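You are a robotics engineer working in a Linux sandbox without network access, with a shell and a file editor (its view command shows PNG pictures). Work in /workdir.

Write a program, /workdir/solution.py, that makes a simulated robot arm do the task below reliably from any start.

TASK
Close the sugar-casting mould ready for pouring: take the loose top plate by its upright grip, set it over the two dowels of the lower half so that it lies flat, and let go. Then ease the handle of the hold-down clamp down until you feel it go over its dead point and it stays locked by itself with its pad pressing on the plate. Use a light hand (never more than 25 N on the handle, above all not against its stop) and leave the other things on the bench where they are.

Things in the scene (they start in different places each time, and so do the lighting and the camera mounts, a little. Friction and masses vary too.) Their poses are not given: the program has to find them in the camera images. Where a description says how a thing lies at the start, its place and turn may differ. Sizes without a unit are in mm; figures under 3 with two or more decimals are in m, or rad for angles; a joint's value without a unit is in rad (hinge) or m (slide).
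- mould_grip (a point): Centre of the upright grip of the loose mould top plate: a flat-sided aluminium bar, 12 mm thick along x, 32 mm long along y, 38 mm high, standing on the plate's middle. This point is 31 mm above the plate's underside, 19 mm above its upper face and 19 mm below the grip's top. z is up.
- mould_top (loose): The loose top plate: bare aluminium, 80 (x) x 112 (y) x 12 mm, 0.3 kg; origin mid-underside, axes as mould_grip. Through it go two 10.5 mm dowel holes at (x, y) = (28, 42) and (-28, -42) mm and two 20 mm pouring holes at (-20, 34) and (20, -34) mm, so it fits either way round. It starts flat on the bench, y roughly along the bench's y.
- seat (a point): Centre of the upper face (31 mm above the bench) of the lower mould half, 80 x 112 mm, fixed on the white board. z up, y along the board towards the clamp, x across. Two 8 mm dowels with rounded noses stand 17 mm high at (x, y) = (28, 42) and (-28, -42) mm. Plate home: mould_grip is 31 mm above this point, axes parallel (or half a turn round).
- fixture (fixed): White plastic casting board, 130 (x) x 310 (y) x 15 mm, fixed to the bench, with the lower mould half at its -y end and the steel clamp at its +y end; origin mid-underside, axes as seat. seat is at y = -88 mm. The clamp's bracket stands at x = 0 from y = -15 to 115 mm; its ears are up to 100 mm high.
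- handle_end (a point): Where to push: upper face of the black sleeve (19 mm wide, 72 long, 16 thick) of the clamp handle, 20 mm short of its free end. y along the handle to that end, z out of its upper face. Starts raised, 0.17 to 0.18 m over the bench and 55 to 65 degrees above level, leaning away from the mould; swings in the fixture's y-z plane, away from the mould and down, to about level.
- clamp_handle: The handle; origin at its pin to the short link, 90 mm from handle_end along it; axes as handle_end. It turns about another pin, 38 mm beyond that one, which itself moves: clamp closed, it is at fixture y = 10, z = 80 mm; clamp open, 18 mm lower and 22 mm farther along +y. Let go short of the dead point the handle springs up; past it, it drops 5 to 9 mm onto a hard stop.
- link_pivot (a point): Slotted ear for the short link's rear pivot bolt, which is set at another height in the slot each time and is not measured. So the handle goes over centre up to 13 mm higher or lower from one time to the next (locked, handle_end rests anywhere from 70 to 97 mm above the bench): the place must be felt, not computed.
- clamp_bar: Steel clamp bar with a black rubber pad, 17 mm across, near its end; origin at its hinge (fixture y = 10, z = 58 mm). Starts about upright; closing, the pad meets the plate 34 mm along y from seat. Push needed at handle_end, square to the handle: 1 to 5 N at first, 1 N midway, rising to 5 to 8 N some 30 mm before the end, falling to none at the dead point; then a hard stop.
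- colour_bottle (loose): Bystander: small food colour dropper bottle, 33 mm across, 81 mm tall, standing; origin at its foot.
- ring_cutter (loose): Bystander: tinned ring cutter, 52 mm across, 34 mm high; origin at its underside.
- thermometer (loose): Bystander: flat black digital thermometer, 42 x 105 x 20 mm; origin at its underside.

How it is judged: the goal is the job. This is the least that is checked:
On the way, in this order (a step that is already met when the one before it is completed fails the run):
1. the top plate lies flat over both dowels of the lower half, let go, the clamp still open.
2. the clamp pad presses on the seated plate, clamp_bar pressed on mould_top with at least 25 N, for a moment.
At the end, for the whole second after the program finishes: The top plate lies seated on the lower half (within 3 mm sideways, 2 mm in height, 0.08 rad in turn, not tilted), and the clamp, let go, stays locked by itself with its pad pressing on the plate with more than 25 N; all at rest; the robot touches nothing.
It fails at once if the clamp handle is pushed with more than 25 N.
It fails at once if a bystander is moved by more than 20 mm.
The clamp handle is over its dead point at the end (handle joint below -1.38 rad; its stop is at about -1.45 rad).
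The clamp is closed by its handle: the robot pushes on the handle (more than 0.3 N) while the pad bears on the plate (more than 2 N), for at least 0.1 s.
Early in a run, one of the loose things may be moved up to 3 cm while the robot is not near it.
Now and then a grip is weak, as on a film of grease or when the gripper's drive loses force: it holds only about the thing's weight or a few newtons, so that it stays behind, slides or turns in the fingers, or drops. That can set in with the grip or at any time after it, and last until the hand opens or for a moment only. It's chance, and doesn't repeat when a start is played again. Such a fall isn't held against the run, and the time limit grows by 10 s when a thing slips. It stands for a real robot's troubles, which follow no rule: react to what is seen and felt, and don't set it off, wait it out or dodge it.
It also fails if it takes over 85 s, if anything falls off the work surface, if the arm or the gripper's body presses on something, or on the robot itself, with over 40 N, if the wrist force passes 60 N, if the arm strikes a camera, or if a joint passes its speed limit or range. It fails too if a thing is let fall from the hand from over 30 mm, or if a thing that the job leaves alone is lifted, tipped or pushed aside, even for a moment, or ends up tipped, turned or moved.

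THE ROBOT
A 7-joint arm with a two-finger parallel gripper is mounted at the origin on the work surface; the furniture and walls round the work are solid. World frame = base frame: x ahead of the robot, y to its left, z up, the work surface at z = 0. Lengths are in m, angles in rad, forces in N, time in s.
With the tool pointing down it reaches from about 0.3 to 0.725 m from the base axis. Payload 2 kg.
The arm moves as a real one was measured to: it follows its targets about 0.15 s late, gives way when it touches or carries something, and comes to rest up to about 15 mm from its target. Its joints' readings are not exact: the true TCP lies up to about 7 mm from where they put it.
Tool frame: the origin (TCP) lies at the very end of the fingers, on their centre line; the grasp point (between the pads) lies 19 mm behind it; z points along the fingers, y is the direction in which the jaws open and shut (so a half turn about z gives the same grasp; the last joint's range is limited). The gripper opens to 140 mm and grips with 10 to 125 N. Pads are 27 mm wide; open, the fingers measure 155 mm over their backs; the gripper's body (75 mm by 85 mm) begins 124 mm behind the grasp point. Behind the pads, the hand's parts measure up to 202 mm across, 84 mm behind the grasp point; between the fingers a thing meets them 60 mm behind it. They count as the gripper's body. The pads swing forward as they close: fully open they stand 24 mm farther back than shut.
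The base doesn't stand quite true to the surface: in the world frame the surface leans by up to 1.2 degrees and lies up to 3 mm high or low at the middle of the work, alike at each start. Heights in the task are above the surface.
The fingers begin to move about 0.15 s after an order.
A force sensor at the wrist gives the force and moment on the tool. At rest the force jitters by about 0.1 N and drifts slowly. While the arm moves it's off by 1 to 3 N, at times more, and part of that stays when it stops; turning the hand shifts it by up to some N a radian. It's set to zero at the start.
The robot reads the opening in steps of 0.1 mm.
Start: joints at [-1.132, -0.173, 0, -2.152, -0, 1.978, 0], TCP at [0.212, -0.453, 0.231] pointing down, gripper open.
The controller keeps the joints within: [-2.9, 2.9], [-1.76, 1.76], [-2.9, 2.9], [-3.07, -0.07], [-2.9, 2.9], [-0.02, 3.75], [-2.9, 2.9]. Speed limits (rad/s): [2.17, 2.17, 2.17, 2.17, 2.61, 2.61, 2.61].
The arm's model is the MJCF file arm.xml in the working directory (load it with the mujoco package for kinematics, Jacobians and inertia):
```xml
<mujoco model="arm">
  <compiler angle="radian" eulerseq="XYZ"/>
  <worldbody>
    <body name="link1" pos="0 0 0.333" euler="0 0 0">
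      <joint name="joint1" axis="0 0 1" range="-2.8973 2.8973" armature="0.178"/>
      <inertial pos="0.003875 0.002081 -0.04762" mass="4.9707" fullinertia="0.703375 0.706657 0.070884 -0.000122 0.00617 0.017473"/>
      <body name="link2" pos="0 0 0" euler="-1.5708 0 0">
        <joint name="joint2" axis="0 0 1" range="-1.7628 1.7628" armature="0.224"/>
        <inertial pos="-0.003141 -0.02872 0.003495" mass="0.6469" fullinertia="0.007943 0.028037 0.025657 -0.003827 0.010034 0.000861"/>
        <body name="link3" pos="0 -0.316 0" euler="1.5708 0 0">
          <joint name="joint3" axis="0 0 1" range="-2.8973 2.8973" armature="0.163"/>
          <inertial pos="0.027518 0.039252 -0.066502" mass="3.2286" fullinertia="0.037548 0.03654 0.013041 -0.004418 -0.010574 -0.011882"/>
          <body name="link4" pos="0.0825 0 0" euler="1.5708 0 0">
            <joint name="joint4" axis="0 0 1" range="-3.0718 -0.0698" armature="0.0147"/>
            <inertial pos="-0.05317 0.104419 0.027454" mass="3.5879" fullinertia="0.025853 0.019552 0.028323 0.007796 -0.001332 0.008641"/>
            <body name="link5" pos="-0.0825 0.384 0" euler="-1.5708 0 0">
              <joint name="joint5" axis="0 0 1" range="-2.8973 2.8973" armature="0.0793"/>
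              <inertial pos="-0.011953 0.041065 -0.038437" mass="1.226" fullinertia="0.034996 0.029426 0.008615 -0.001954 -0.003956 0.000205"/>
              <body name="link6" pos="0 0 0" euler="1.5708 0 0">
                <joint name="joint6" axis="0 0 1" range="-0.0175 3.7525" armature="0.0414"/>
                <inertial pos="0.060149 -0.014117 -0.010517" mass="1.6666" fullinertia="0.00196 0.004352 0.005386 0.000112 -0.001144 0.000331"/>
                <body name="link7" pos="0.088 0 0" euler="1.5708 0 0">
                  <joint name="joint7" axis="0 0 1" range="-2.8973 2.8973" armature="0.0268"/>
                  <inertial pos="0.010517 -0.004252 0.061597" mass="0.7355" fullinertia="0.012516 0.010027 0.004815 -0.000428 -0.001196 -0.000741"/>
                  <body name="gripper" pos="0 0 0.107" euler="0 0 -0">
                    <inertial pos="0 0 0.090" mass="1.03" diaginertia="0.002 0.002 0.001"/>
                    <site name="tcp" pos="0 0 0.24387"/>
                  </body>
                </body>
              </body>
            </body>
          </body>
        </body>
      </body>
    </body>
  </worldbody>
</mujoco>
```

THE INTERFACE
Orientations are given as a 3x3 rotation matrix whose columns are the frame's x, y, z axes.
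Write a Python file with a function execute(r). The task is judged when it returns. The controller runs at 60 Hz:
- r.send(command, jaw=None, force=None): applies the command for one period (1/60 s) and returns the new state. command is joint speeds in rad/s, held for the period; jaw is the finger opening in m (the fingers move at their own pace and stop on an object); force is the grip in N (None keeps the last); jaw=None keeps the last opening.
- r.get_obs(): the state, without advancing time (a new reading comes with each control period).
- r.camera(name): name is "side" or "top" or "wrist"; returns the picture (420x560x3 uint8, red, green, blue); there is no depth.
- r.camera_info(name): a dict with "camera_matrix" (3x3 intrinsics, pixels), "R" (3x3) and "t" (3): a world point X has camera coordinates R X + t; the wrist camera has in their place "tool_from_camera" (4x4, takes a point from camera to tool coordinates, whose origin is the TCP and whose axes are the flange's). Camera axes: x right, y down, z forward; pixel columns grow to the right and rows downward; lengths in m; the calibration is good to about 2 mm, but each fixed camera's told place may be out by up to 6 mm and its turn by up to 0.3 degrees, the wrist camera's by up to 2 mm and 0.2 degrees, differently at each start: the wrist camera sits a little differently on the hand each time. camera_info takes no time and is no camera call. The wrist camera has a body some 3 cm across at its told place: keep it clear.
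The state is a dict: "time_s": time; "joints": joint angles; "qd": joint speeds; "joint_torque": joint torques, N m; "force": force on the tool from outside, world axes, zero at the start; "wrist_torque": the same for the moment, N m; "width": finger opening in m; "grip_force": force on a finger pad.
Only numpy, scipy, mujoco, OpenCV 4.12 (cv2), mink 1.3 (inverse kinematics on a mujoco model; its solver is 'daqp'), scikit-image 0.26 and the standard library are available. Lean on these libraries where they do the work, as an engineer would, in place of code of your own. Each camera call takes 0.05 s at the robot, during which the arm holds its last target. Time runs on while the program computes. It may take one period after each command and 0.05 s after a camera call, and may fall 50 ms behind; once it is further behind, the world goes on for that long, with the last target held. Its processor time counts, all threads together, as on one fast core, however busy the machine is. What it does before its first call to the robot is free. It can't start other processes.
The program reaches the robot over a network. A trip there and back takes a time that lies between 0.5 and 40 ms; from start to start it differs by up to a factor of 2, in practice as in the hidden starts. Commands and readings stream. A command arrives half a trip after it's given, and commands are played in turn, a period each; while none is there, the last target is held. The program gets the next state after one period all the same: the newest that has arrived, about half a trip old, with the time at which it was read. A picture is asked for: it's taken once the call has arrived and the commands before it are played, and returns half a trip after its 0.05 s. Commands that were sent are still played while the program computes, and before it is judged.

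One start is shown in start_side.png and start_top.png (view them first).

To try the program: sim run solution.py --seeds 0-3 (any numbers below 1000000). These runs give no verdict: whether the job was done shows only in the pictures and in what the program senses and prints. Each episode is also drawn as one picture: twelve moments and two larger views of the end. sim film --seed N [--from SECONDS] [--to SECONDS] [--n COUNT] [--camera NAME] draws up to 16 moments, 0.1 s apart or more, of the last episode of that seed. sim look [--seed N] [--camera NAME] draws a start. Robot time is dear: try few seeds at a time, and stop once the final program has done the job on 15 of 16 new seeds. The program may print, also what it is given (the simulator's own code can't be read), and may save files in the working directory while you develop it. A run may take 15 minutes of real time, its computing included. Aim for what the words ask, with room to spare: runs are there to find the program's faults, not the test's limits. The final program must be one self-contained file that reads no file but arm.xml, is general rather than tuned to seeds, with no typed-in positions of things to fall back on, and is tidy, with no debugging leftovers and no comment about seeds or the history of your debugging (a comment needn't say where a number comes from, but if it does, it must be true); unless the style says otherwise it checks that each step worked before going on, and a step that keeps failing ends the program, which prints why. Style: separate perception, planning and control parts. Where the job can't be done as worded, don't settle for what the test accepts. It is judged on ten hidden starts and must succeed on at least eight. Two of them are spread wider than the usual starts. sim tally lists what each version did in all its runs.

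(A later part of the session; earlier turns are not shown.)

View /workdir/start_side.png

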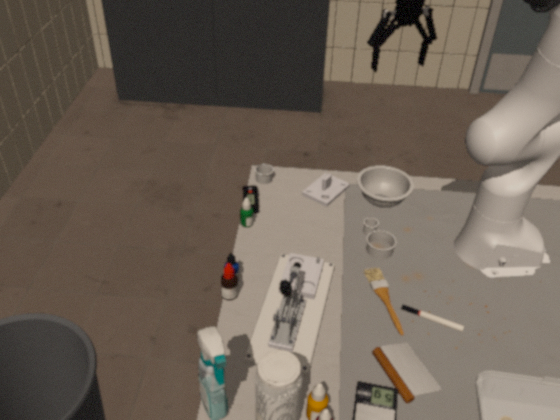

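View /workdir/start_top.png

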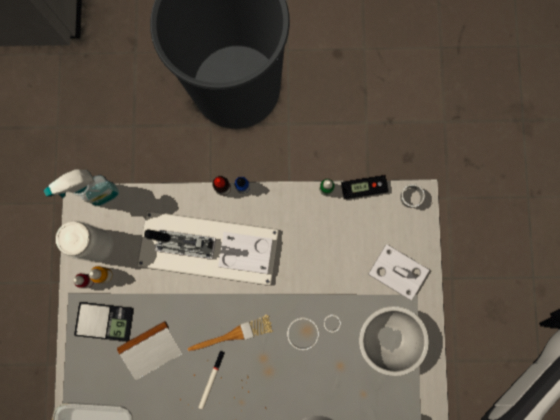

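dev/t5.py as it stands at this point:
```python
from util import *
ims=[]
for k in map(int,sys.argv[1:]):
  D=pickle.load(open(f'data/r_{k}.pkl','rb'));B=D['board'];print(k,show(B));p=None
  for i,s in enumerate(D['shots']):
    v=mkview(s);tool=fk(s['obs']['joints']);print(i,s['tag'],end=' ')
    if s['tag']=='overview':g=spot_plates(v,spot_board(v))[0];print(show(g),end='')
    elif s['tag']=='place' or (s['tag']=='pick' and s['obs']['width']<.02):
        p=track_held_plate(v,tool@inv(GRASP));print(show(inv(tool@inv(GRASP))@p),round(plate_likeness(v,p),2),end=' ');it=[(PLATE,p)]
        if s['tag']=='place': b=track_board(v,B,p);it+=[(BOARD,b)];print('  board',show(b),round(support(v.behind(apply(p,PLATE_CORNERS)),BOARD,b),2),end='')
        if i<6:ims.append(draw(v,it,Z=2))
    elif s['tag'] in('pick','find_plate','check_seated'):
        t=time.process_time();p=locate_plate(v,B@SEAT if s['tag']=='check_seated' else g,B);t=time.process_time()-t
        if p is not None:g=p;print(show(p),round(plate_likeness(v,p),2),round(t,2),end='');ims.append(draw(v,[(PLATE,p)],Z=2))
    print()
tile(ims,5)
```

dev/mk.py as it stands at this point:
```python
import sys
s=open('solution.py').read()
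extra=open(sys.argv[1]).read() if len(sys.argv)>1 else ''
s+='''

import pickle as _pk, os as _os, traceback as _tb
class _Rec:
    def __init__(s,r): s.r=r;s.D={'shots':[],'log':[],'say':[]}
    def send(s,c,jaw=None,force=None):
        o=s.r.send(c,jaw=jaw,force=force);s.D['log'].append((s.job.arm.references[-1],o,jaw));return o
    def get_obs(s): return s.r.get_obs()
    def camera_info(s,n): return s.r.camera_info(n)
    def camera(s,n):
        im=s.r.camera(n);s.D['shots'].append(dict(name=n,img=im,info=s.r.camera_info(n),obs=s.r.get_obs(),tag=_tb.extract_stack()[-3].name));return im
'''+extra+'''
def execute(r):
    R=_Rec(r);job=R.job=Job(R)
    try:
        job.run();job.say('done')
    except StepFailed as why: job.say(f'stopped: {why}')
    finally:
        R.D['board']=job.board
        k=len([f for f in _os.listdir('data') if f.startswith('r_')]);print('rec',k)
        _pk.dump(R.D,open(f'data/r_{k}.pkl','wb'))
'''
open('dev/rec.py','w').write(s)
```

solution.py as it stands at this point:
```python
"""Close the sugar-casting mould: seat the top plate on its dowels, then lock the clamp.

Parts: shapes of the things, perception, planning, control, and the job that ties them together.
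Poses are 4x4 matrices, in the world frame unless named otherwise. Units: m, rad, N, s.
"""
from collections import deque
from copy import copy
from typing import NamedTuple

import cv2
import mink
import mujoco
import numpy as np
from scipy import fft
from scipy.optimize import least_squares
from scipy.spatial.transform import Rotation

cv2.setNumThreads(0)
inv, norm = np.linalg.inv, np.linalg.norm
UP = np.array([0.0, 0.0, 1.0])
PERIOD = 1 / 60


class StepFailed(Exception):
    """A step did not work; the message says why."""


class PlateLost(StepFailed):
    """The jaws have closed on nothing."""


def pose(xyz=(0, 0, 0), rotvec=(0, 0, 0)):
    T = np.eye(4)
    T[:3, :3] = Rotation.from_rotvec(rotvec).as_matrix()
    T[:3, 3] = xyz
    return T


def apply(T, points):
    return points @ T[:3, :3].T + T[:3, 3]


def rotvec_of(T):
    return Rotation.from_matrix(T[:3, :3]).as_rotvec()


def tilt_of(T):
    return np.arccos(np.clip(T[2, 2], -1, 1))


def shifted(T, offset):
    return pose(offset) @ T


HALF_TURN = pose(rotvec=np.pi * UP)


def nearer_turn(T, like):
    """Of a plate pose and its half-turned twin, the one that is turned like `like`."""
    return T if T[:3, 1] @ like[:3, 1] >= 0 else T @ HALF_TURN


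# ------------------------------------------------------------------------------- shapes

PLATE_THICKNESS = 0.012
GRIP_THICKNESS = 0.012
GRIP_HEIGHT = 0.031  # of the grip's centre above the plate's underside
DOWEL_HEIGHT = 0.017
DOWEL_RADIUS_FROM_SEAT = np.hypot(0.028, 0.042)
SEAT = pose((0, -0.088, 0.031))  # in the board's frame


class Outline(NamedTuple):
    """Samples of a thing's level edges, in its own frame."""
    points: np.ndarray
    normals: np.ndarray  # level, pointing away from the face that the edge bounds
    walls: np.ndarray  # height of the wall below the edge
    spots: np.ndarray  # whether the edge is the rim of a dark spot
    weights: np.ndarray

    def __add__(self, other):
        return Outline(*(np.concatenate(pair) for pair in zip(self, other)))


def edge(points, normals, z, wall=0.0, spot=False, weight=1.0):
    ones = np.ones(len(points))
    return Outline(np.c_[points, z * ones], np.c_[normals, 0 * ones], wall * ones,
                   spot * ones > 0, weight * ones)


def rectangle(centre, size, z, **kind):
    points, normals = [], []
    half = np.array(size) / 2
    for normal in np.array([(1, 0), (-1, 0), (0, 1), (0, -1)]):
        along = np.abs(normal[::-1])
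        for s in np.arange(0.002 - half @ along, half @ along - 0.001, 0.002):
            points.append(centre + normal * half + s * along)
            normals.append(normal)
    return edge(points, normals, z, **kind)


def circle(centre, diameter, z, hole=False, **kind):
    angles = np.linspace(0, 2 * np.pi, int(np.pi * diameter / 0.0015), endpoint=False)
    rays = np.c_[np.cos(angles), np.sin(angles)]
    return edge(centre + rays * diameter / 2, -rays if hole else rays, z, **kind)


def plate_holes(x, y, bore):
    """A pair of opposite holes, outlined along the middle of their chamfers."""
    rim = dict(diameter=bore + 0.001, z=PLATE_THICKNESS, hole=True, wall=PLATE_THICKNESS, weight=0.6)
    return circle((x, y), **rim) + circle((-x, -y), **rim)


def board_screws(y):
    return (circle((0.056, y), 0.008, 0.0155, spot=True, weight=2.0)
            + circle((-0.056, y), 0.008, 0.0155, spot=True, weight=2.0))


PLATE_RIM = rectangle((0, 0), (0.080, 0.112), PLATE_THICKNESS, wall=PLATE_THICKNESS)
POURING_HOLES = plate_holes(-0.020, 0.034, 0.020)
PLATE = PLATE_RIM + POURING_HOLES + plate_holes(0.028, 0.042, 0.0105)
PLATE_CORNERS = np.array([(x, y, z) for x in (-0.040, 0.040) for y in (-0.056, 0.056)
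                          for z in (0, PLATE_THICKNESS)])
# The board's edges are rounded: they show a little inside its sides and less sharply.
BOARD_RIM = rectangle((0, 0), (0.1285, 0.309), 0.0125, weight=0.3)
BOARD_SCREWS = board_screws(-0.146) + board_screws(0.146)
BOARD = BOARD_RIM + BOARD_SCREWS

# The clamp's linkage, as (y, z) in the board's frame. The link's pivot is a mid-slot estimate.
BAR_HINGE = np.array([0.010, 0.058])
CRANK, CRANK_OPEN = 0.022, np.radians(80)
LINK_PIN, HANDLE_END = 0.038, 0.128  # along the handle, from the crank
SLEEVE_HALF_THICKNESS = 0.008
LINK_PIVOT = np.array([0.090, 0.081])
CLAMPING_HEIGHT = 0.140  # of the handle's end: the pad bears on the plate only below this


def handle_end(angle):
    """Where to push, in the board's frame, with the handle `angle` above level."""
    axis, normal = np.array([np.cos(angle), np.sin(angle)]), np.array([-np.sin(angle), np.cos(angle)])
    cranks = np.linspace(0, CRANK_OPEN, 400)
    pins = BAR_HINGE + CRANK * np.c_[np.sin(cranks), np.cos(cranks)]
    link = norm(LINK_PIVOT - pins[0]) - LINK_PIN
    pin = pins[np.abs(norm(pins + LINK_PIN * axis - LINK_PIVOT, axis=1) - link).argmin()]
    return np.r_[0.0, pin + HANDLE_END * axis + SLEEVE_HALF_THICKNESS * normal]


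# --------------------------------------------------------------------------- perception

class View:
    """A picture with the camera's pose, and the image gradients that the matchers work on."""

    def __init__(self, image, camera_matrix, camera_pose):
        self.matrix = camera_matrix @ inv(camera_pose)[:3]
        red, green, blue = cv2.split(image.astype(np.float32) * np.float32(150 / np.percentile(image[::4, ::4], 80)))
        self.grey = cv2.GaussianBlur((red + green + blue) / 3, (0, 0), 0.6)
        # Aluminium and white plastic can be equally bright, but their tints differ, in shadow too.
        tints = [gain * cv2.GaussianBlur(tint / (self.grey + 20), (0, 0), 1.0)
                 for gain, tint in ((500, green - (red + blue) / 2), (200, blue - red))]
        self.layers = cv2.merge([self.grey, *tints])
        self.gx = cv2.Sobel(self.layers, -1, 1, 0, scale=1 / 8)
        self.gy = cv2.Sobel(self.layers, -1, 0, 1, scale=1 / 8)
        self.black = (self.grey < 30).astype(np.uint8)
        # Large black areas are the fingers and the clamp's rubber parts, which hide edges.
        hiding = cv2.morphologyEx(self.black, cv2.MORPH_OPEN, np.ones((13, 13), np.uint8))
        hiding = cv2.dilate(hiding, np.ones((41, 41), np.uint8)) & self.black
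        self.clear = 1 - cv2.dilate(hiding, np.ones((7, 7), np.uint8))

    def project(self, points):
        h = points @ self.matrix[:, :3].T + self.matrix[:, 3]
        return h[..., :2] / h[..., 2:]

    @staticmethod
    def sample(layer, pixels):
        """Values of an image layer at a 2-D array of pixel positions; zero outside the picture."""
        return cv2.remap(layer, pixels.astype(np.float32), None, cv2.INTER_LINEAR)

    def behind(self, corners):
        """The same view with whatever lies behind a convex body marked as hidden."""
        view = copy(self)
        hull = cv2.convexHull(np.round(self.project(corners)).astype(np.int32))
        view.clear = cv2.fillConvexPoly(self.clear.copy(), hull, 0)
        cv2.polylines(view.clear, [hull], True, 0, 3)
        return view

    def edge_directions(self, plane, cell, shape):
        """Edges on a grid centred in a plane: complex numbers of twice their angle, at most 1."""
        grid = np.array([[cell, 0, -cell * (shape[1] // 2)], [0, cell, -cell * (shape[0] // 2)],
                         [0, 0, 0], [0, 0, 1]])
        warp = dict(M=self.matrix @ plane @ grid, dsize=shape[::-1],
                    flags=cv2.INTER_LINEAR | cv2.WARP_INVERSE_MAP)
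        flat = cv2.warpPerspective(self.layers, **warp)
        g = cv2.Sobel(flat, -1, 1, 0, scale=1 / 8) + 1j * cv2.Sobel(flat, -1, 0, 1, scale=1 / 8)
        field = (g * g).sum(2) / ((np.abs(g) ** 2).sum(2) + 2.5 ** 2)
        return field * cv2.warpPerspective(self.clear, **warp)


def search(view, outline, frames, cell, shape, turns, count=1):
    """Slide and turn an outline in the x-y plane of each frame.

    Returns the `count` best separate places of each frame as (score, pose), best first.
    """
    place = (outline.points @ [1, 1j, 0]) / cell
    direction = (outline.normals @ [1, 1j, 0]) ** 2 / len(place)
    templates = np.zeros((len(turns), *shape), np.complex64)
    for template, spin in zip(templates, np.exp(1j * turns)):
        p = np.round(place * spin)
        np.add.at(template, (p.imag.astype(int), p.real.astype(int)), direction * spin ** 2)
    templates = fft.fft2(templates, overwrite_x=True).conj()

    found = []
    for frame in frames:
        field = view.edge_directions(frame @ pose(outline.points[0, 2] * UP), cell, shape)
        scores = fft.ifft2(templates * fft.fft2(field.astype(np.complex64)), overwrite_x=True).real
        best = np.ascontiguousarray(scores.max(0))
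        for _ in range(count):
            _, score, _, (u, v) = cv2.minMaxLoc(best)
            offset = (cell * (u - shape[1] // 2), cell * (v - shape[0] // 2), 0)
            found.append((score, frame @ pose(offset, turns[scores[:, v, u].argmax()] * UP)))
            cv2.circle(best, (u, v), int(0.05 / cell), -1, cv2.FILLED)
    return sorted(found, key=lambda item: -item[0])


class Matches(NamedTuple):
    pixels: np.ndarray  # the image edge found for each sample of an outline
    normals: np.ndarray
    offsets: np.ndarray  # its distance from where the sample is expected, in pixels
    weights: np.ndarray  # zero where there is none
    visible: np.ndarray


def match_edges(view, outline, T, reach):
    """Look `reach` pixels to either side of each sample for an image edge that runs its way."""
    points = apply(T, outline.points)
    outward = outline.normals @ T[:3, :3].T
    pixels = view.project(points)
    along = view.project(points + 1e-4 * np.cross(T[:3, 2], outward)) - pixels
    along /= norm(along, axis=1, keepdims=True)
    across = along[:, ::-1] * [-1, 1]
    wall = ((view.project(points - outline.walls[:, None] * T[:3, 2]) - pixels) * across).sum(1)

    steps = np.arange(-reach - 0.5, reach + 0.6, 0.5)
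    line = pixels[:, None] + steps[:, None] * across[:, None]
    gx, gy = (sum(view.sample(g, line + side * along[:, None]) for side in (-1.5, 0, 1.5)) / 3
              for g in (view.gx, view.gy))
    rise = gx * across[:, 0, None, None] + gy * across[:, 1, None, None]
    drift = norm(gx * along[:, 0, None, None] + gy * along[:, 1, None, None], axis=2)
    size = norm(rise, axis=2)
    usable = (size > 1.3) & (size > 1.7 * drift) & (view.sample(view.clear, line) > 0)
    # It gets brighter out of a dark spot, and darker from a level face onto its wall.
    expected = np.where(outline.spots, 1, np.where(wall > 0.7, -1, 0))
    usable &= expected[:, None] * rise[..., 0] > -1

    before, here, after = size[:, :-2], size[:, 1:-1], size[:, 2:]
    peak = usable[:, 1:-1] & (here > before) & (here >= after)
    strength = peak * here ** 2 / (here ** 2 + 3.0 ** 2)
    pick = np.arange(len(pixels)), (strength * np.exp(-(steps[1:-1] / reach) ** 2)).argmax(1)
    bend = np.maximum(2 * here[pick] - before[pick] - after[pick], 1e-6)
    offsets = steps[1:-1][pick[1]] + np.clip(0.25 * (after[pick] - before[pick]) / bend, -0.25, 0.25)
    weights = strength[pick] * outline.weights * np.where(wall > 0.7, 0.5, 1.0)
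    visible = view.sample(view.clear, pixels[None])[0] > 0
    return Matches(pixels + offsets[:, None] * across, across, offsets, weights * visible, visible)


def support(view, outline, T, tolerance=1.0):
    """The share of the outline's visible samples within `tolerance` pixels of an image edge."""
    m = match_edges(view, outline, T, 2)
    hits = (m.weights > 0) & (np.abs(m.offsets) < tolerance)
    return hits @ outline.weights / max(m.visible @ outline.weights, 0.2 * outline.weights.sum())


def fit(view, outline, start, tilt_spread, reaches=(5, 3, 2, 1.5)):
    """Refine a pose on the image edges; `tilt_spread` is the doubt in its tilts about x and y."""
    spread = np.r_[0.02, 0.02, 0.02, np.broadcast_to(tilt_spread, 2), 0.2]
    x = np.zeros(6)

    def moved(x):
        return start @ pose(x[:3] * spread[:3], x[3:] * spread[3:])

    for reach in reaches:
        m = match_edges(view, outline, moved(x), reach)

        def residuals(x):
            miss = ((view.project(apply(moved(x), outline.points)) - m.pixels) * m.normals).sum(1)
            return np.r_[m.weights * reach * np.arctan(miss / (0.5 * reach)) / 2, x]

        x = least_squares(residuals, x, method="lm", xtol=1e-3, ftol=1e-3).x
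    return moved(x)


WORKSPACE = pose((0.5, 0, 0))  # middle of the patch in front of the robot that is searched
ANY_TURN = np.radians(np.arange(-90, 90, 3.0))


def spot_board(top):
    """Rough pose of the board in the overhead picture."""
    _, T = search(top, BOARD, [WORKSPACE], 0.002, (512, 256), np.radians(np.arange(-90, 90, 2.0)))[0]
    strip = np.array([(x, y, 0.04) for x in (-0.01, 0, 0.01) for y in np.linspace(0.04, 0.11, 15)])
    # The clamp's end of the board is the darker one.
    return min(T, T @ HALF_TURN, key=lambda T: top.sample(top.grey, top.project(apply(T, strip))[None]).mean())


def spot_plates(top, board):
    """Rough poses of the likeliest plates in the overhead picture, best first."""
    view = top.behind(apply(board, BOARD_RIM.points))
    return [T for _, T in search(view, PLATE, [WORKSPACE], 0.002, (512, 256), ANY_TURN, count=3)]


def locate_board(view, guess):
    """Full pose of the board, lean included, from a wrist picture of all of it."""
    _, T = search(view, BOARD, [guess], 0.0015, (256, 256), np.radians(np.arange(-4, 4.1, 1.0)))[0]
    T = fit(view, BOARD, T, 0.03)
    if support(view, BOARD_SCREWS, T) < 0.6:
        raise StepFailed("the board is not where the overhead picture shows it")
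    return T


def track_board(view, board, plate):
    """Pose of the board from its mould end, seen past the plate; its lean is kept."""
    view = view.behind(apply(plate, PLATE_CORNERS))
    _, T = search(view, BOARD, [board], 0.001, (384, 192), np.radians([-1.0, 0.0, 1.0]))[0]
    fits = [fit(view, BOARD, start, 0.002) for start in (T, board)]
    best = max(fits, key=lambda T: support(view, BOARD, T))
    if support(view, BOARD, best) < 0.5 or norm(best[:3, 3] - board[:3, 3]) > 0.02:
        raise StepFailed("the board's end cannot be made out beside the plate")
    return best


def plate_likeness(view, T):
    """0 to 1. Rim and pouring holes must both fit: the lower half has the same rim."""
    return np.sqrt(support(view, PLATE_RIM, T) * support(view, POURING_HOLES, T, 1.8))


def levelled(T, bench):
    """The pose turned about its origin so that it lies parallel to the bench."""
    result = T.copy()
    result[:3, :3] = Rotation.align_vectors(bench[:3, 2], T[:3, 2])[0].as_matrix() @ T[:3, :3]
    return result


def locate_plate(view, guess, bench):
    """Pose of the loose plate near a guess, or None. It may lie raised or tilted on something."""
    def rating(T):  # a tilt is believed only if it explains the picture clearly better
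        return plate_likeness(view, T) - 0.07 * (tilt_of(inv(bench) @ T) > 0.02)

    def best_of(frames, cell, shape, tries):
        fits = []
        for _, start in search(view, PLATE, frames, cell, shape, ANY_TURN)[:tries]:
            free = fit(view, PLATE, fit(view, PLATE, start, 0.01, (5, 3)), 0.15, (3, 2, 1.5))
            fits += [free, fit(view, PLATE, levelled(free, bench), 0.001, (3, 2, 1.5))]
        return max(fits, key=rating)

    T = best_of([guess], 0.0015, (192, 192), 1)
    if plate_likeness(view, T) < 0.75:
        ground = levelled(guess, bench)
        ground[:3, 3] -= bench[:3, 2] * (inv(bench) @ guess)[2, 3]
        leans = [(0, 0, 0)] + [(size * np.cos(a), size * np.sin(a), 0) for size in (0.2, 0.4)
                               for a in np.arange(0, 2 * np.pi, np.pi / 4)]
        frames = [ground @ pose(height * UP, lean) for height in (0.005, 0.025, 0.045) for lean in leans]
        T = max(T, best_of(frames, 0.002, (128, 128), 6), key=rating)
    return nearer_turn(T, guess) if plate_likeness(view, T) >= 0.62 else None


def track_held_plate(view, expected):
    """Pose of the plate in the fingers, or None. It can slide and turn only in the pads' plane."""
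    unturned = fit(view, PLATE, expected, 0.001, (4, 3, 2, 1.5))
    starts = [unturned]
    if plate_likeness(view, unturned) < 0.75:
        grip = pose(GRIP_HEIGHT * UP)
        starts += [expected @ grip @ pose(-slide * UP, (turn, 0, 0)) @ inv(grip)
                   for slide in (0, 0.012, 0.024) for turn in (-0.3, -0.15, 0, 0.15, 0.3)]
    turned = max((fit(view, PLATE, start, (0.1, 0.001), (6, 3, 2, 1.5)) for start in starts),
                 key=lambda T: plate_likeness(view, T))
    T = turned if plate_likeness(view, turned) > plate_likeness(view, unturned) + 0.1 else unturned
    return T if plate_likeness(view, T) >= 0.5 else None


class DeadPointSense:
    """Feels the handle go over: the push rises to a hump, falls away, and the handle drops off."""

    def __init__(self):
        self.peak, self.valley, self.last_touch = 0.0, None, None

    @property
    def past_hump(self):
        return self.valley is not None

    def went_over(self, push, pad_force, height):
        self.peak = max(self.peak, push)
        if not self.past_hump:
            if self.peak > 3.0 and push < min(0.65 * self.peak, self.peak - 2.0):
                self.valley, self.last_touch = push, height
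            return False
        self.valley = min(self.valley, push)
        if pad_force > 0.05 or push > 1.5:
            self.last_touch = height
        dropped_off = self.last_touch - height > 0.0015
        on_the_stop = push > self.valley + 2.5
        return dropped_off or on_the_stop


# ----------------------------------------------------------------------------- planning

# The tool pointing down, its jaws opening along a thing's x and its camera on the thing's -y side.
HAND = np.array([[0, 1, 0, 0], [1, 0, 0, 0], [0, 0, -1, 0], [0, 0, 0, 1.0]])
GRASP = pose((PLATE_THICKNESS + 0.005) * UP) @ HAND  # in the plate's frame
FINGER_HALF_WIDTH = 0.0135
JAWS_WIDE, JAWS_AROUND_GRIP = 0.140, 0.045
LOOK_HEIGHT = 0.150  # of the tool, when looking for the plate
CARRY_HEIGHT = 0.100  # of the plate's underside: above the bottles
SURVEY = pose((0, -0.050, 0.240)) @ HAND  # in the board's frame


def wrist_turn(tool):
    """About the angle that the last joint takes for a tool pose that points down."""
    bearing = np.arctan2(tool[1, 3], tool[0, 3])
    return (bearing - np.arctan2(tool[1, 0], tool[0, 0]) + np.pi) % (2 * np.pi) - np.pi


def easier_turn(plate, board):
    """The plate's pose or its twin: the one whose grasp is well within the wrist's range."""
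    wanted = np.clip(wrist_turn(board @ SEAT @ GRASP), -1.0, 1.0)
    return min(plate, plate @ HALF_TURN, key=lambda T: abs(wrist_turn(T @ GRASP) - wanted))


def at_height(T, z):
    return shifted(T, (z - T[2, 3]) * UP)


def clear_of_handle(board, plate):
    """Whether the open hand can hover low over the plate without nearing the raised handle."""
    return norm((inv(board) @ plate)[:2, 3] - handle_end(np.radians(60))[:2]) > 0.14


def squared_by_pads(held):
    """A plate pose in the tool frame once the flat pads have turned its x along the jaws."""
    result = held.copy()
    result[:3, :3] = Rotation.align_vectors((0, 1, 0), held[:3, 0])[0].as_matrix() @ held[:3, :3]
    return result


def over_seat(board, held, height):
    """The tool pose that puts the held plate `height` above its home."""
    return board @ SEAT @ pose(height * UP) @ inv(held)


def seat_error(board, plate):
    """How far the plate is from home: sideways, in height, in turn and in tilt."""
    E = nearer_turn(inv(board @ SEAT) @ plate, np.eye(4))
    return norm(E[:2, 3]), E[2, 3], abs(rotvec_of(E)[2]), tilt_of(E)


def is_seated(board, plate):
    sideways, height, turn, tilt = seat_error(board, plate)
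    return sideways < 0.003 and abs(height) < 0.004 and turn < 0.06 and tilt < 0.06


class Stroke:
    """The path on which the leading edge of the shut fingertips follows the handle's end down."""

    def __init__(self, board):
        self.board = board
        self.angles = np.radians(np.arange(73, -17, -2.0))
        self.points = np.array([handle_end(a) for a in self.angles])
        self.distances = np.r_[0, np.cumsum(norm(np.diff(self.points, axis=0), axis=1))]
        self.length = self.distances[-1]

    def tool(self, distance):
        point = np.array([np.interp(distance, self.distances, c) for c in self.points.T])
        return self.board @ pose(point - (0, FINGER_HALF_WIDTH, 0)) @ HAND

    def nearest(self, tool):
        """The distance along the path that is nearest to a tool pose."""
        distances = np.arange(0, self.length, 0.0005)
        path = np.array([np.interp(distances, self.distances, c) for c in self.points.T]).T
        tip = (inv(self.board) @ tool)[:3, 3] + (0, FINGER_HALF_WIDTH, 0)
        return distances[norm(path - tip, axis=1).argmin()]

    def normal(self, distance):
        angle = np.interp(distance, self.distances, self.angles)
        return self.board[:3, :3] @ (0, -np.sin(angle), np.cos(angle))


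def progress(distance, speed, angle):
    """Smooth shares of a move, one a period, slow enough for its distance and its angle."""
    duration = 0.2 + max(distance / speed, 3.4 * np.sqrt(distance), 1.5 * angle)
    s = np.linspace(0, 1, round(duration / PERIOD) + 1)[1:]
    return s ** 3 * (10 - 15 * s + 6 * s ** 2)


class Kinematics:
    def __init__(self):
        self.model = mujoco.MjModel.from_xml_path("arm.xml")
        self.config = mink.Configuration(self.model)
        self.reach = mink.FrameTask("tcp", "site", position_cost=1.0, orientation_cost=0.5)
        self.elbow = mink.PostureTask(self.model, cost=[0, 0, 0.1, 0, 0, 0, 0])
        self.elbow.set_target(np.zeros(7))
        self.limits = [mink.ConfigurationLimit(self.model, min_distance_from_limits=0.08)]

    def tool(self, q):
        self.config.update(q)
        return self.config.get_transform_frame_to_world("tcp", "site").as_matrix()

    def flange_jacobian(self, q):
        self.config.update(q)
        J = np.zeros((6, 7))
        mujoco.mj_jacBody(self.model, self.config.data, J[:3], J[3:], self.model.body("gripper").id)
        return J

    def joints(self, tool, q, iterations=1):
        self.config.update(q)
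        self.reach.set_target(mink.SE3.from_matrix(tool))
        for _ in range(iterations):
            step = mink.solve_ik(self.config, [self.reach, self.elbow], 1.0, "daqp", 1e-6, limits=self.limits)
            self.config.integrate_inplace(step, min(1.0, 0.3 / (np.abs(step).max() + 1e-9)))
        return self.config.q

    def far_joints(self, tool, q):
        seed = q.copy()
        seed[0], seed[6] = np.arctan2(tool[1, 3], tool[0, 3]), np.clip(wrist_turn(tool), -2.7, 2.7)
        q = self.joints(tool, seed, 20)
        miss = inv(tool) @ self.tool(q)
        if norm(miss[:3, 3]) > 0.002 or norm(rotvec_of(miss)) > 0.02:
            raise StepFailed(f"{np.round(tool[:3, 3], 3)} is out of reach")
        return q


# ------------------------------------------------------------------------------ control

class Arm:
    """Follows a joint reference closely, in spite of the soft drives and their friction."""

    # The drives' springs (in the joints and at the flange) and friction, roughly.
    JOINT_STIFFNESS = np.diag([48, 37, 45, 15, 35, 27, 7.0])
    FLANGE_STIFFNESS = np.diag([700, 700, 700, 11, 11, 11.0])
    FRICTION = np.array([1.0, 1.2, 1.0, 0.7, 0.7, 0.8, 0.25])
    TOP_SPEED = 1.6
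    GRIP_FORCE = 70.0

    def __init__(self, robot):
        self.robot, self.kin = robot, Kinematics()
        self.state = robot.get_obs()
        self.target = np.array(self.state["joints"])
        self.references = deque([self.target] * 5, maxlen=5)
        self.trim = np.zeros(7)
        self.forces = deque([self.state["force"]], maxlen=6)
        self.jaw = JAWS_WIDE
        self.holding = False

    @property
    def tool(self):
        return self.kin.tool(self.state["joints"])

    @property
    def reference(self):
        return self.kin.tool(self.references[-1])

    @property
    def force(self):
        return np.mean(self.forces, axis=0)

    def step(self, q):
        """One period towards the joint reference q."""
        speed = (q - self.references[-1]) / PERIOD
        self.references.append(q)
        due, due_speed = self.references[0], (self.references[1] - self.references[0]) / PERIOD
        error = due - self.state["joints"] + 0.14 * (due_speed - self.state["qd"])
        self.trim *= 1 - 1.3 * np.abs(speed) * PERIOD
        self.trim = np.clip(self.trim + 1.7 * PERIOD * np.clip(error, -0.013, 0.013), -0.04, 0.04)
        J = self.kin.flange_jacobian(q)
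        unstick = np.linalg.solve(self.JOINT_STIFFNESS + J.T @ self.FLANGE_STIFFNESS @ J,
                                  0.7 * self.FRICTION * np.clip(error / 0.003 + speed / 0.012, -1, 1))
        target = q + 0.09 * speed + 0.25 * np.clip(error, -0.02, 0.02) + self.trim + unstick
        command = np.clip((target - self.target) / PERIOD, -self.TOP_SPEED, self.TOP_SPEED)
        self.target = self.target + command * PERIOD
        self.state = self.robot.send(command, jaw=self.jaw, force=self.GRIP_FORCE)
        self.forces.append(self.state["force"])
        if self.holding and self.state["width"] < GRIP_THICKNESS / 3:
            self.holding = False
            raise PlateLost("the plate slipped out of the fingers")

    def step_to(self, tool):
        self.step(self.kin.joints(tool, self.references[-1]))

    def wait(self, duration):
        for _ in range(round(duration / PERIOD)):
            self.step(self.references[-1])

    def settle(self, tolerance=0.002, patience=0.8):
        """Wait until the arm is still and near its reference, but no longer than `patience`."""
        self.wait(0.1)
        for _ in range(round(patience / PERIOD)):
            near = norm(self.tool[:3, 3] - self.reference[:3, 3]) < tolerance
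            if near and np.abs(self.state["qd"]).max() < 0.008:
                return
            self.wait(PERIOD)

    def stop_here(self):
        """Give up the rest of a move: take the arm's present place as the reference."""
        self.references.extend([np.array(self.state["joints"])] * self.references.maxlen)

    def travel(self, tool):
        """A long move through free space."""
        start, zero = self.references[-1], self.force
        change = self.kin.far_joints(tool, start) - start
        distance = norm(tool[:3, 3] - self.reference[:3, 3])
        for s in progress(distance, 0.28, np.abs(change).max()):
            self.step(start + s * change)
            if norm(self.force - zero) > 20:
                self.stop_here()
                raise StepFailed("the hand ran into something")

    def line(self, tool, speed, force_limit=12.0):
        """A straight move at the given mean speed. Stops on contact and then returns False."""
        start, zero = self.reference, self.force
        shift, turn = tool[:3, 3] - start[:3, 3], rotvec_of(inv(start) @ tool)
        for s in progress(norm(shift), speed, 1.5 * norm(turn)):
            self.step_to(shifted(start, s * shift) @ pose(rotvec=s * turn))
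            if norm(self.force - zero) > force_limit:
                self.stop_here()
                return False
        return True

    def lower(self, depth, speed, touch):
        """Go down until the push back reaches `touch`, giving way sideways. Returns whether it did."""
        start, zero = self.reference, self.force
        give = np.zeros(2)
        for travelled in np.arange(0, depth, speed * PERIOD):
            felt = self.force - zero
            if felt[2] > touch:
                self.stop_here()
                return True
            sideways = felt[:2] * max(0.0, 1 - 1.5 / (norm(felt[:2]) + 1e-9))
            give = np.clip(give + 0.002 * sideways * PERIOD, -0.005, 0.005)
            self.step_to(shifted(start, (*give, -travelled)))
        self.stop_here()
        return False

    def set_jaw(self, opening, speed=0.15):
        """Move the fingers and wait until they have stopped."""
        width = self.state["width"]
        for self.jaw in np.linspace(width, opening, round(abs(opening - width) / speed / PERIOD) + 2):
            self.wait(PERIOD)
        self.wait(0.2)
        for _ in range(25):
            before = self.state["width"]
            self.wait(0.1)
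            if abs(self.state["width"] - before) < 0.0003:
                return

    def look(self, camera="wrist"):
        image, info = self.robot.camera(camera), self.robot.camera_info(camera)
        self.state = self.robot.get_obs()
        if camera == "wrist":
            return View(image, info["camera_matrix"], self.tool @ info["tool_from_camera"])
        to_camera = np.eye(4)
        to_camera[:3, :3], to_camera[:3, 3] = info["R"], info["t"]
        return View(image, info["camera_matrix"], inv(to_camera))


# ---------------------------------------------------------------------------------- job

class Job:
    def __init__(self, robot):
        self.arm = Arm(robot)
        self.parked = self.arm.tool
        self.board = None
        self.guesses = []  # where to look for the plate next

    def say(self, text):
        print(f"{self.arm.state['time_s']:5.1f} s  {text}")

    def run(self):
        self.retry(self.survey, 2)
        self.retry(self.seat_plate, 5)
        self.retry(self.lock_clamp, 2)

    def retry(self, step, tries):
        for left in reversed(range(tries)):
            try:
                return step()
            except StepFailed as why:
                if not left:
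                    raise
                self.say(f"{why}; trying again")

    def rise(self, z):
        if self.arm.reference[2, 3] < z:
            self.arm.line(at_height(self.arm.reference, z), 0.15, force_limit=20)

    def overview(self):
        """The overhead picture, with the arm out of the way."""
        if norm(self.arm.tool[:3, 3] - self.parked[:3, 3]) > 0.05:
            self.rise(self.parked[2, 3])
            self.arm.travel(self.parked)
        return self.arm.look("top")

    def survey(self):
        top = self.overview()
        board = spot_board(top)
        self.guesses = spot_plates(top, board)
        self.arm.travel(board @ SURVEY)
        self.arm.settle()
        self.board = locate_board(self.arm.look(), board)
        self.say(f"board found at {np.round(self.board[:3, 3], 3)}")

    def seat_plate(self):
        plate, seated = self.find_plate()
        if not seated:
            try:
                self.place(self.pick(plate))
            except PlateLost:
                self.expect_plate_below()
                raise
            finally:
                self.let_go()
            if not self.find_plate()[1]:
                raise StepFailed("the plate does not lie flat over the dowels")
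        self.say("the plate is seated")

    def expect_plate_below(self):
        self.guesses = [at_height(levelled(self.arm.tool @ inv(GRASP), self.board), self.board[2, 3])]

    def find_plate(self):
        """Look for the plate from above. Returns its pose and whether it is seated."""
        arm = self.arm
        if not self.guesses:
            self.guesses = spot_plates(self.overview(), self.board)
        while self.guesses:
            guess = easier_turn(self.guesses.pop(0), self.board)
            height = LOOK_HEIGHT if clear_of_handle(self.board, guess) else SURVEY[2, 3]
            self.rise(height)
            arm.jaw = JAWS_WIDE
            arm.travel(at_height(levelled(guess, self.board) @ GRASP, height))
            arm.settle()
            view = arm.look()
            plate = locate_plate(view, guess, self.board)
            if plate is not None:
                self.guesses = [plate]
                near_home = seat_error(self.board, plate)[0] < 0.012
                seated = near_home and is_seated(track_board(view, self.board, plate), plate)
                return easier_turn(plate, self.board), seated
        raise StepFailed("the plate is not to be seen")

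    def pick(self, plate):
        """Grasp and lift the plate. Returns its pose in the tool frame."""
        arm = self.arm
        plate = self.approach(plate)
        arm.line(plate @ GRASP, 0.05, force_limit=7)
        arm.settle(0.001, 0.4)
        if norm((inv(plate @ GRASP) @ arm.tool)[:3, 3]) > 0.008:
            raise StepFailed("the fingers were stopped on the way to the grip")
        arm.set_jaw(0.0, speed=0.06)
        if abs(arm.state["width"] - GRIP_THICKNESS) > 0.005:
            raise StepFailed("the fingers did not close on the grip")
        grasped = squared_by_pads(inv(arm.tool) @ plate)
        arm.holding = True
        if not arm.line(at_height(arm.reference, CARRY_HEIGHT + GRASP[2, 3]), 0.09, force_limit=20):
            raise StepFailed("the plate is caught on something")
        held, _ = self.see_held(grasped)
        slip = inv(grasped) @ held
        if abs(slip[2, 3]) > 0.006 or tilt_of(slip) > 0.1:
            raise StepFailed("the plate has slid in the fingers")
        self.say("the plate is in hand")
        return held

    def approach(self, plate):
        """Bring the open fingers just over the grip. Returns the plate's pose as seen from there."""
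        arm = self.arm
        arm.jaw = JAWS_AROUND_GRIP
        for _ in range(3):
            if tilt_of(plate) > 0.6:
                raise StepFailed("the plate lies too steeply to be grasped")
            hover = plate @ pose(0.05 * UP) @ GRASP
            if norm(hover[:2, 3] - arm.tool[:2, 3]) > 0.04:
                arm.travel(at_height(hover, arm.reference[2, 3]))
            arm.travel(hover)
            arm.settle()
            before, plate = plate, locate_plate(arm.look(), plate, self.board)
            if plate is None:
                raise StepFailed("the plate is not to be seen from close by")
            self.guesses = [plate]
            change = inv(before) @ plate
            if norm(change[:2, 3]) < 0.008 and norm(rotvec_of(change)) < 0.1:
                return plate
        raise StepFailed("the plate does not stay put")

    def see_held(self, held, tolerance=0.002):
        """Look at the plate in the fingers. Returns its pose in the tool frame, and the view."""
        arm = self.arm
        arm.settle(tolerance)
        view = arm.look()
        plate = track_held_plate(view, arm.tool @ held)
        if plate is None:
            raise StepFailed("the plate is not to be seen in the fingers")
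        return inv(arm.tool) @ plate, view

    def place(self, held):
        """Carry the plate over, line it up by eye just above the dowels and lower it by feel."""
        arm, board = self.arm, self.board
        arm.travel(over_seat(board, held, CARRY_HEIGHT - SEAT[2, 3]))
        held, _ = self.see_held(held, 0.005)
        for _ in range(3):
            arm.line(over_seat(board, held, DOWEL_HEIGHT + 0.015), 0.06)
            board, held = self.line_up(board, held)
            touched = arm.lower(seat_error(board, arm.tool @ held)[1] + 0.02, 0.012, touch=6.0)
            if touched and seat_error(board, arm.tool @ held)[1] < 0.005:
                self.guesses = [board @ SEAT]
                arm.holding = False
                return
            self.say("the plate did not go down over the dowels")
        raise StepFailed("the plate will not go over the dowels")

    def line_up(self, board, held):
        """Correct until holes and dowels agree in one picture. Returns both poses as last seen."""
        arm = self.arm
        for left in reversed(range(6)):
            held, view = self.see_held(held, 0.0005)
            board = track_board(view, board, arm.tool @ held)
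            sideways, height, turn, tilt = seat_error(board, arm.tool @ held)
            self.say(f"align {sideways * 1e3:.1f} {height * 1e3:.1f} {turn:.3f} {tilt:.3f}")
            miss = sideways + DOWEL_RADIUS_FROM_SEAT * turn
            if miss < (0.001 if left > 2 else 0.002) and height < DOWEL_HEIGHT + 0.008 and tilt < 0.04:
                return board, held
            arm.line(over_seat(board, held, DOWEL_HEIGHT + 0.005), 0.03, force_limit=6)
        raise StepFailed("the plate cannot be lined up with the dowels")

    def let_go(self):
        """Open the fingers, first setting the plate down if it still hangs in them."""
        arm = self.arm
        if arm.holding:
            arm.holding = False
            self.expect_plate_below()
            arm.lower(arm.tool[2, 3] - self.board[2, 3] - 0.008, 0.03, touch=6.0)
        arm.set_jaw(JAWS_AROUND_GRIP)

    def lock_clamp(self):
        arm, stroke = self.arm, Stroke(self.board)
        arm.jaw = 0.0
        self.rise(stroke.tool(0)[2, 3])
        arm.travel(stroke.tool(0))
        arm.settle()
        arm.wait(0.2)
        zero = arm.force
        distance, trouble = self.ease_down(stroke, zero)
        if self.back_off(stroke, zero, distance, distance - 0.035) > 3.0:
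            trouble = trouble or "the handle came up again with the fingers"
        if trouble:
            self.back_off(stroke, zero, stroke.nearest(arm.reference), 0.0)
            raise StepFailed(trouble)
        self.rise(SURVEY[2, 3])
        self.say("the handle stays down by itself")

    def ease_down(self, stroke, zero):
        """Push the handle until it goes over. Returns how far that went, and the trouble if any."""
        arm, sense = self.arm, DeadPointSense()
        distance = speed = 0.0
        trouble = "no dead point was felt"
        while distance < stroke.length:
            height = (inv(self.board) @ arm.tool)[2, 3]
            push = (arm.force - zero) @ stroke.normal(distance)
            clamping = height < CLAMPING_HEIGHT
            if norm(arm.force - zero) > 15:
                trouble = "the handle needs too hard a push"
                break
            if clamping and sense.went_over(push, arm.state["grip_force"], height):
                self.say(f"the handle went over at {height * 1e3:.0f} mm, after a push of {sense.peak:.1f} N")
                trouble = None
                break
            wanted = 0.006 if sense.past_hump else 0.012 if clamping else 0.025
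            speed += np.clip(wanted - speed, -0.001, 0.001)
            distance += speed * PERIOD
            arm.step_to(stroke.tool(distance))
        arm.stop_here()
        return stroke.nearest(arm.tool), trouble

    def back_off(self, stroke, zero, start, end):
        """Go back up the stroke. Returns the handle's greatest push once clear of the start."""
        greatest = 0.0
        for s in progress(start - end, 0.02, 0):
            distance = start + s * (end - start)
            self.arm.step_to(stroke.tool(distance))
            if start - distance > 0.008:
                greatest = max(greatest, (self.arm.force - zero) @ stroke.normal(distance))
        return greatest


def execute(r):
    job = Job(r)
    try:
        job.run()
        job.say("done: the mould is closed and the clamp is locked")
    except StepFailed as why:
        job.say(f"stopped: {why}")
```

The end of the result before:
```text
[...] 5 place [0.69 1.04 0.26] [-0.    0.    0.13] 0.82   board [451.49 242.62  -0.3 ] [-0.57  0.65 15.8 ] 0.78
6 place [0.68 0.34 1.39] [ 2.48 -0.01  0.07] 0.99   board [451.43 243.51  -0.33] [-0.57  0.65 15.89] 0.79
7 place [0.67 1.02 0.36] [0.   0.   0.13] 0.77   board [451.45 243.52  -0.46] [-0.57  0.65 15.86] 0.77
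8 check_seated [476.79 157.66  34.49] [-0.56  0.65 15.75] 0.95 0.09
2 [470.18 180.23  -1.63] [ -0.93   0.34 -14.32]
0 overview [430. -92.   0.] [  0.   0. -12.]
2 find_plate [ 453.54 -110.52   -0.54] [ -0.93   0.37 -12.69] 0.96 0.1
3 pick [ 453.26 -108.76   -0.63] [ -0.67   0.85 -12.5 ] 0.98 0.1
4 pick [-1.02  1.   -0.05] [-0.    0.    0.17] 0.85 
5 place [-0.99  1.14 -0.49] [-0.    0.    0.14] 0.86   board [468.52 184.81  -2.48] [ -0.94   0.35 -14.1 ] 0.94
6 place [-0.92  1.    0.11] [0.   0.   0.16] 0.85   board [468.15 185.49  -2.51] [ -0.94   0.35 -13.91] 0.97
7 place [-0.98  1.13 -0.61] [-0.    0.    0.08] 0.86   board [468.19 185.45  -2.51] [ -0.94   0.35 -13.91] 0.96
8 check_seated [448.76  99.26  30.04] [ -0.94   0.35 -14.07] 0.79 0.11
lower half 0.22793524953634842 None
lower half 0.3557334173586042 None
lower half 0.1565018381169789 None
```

```bash
cd /workdir; cat > dev/ed.py <<'E'
s=open('solution.py').read()
def rep(a,b):
    global s
    assert s.count(a)==1,(s.count(a),a);s=s.replace(a,b)
def cut(a,b,new):
    global s
    i=s.index(a);j=s.index(b,i);s=s[:i]+new+s[j:]
def save(): open('solution.py','w').write(s)
E
python - <<'E'
exec(open('dev/ed.py').read())
rep("    wall = ((view.project(points - outline.walls[:, None] * T[:3, 2]) - pixels) * across).sum(1)\n","    wall_foot = view.project(points - outline.walls[:, None] * T[:3, 2])\n    wall_shows = ((wall_foot - pixels) * across).sum(1) > 0.4\n")
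rep("np.where(wall > 0.7, -1, 0)","np.where(wall_shows, -1, 0)")
rep("np.where(wall > 0.7, 0.5, 1.0)","np.where(wall_shows, 0.3, 1.0)")
rep("    T = turned if plate_likeness(view, turned) > plate_likeness(view, unturned) + 0.1 else unturned\n","""    T = unturned
    if plate_likeness(view, turned) > plate_likeness(view, unturned) + 0.1:
        has_turned = tilt_of(inv(expected) @ turned) > SMALLEST_TILT
        T = turned if has_turned else fit(view, PLATE, levelled(turned, expected), 0.001, (2, 1.5))
""")
rep("""    def rating(T):  # a tilt is believed only if it explains the picture clearly better
        return plate_likeness(view, T) - 0.07 * (tilt_of(inv(bench) @ T) > 0.02)
""","""    def is_tilted(T):
        return tilt_of(inv(bench) @ T) > SMALLEST_TILT

    def rating(T):  # a tilt is believed only if it explains the picture clearly better
        return plate_likeness(view, T) - 0.07 * is_tilted(T)
""")
rep("            fits += [free, fit(view, PLATE, levelled(free, bench), 0.001, (3, 2, 1.5))]\n","""            fits.append(fit(view, PLATE, levelled(free, bench), 0.001, (3, 2, 1.5)))
            if is_tilted(free):
                fits.append(free)
""")
rep("ANY_TURN = np.radians(np.arange(-90, 90, 3.0))\n","ANY_TURN = np.radians(np.arange(-90, 90, 3.0))\nSMALLEST_TILT = 0.06  # of the plate, that one picture shows for sure\n")
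rep("return sideways < 0.003 and abs(height) < 0.004 and turn < 0.06 and tilt < 0.06","return sideways < 0.0035 and abs(height) < 0.005 and turn < 0.06 and tilt < SMALLEST_TILT")
rep("def levelled(T, bench):\n    \"\"\"The pose turned about its origin so that it lies parallel to the bench.","def levelled(T, plane):\n    \"\"\"The pose turned about its origin so that its z is parallel to that of another.")
rep("align_vectors(bench[:3, 2], T[:3, 2])","align_vectors(plane[:3, 2], T[:3, 2])")
save()
E
python dev/t5.py 0 1 2 | cut -c1-90 | grep -v '^[0-9]* \(survey\|lock\)'; python dev/mk.py;  sim run dev/rec.py --seeds 2,3,6,11
```

```text
0 [453.77 248.29   0.56] [ -0.86  -0.09 -16.59]
0 overview [ 422. -144.    0.] [ 0.  0. 15.]
2 find_plate [ 420.54 -168.52    2.93] [-0.77  0.4  17.05] 0.98 0.15
3 pick [ 420.85 -166.28    2.34] [-0.77  0.4  17.05] 0.97 0.12
4 pick [-1.55  1.06 -0.77] [ 0.   -0.    0.11] 0.96 
5 place [-1.51  1.35 -1.08] [ 0.   -0.    0.16] 0.9   board [451.16 252.9    0.5 ] [ -0.87
6 place [-1.51  1.65 -0.84] [ 0.  -0.   0.3] 0.79   board [450.95 253.35   0.32] [ -0.87  
7 check_seated [428.49 168.4   32.69] [ -0.86  -0.09 -16.25] 0.92 0.09
8 find_plate [428.76 167.44  32.59] [ -0.87  -0.09 -16.29] 0.92 0.11
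9 pick [426.5  169.94  33.33] [ -0.87  -0.09 -16.35] 0.85 0.09
10 pick [427.33 169.67  32.73] [ -0.86  -0.09 -16.2 ] 0.86 0.08
11 pick [427.98 168.86  32.85] [ -0.86  -0.09 -16.23] 0.93 0.08
12 pick [-1.37  1.25 -1.08] [0.   0.   0.06] 0.83 
13 place [-1.39  1.14 -0.87] [ 0.   -0.    0.14] 0.87   board [451.27 252.78   0.36] [ -0.
14 place [-1.38  1.31 -0.46] [ 0.   -0.    0.21] 0.77   board [450.98 253.31   0.45] [ -0.
15 check_seated [428.47 168.49  33.06] [ -0.86  -0.09 -16.26] 0.94 0.08
16 find_plate [428.77 167.57  32.66] [ -0.86  -0.09 -16.41] 0.89 0.1
17 pick [427.09 167.54  32.56] [ -0.86  -0.09 -16.25] 0.82 0.14
18 pick [428.08 169.09  32.5 ] [ -0.86  -0.09 -16.17] 0.91 0.12
19 pick [-1.33  1.69 -0.63] [-0.    0.    0.03] 0.84 
20 place [-1.37  1.54 -0.37] [0.  0.  0.2] 0.92   board [451.13 252.82   0.38] [ -0.87  -0
21 place [-1.39  2.1  -0.2 ] [ 0.   -0.    0.21] 0.7   board [450.91 253.39   0.44] [ -0.8
22 place [-1.37  1.52 -0.51] [-0.   -0.    0.15] 0.91   board [450.93 253.35   0.35] [ -0.
23 check_seated [428.49 168.68  32.67] [ -0.86  -0.09 -16.18] 0.92 0.12
24 find_plate [428.8  167.62  32.77] [ -0.87  -0.09 -16.24] 0.91 0.13
25 pick [426.49 169.88  33.75] [ -0.87  -0.09 -16.35] 0.87 0.12
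26 pick [428.11 169.06  33.06] [ -0.86  -0.09 -16.18] 0.94 0.12
27 pick [-1.35  1.59 -1.42] [0.   0.   0.07] 0.87 
28 place [-1.34  1.51 -1.29] [0.   0.   0.07] 0.91   board [451.21 252.8    0.5 ] [ -0.87 
29 place [-1.36  1.73 -0.96] [ 0.   -0.    0.25] 0.91   board [450.94 253.36   0.46] [ -0.
30 check_seated [428.45 168.34  32.69] [ -0.86  -0.09 -16.19] 0.94 0.09
31 find_plate [428.77 167.24  32.92] [ -0.87  -0.09 -16.35] 0.9 0.09
1 [453.97 238.79  -0.07] [-0.57  0.65 15.48]
0 overview [ 450. -210.    0.] [  0.   0. -66.]
2 find_plate [ 477.07 -235.83    0.29] [ -0.72  -0.48 -66.78] 0.98 0.13
3 pick [ 477.1  -234.02    1.58] [ -0.72  -0.48 -66.62] 0.89 0.14
4 pick [0.64 0.9  0.14] [0.   0.   0.13] 0.97 
5 place [0.68 0.93 0.36] [0.   0.   0.15] 0.83   board [451.48 242.62  -0.29] [-0.57  0.65
6 place [0.67 1.55 0.43] [0.01 0.   0.14] 0.62   board [451.43 243.51  -0.33] [-0.57  0.65
7 place [ 0.68 -0.21  0.41] [0.   0.   0.09] 0.77   board [451.45 243.52  -0.46] [-0.57  0
8 check_seated [476.78 157.67  34.51] [-0.56  0.65 15.74] 0.95 0.1
2 [470.18 180.23  -1.63] [ -0.93   0.34 -14.32]
0 overview [430. -92.   0.] [  0.   0. -12.]
2 find_plate [ 453.54 -110.52   -0.55] [ -0.93   0.37 -12.69] 0.96 0.1
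3 pick [ 453.37 -108.88   -0.35] [ -0.92   0.37 -12.64] 0.98 0.1
4 pick [-1.03  0.88 -0.03] [ 0.   -0.    0.18] 0.88 
5 place [-0.99  1.14 -0.49] [-0.    0.    0.16] 0.86   board [468.52 184.81  -2.48] [ -0.9
6 place [-0.94  1.11 -0.06] [0.   0.   0.15] 0.86   board [468.15 185.49  -2.51] [ -0.94  
7 place [-0.91  0.85 -0.05] [-0.    0.    0.31] 0.87   board [468.19 185.45  -2.51] [ -0.9
8 check_seated [448.75  99.19  30.18] [ -0.94   0.35 -14.06] 0.78 0.08
seed 2: ran (42.01 s, 5.59 s of it while the program computed)
  peaks (forces smoothed over 0.04 s; joint_speed as a share of its limit): {'wrist_N': 7.19, 'joint_speed': 0.45}
  printed:
      8.4 s  board found at [ 0.44   0.253 -0.   ]
     16.4 s  the plate is in hand
     20.3 s  align 5.4 31.4 0.006 0.003
     21.2 s  align 0.7 22.4 0.002 0.002
     25.9 s  the plate is seated
     37.4 s  the handle went over at 86 mm, after a push of 7.3 N
     40.7 s  the handle stays down by itself
     40.7 s  done
    rec 6
seed 3: ran (40.35 s, 4.49 s of it while the program computed)
  peaks (forces smoothed over 0.04 s; joint_speed as a share of its limit): {'wrist_N': 7.72, 'joint_speed': 0.43}
  printed:
      7.1 s  board found at [ 0.473  0.226 -0.   ]
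     15.4 s  the plate is in hand
     19.5 s  align 5.7 30.6 0.005 0.003
     20.4 s  align 0.5 22.5 0.007 0.001
     25.0 s  the plate is seated
     35.8 s  the handle went over at 95 mm, after a push of 7.6 N
     39.0 s  the handle stays down by itself
     39.0 s  done
    rec 3
seed 6: ran (42.56 s, 5.85 s of it while the program computed)
  peaks (forces smoothed over 0.04 s; joint_speed as a share of its limit): {'wrist_N': 7.8, 'joint_speed': 0.43}
  printed:
      7.8 s  board found at [0.43  0.173 0.001]
     15.7 s  the plate is in hand
     19.7 s  align 5.3 32.9 0.002 0.001
     20.8 s  align 1.0 22.6 0.005 0.001
     22.3 s  align 0.7 24.3 0.001 0.001
     27.1 s  the plate is seated
     38.0 s  the handle went over at 93 mm, after a push of 7.4 N
     41.3 s  the handle stays down by itself
     41.3 s  done
    rec 5
seed 11: ran (39.48 s, 3.9 s of it while the program computed)
  peaks (forces smoothed over 0.04 s; joint_speed as a share of its limit): {'wrist_N': 8.84, 'joint_speed': 0.43}
  printed:
      6.3 s  board found at [ 0.442  0.179 -0.001]
     15.2 s  the plate is in hand
     19.1 s  align 5.1 31.9 0.002 0.003
     20.1 s  align 0.2 21.8 0.002 0.000
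     24.8 s  the plate is seated
     34.9 s  the handle went over at 101 mm, after a push of 6.3 N
     38.2 s  the handle stays down by itself
     38.2 s  done
    rec 4
seed 2 drawn, picture: /workdir/pics/film_10_2.png
seed 3 drawn, picture: /workdir/pics/film_10_3.png
seed 6 drawn, picture: /workdir/pics/film_10_6.png
seed 11 drawn, picture: /workdir/pics/film_10_11.png
4 run
```

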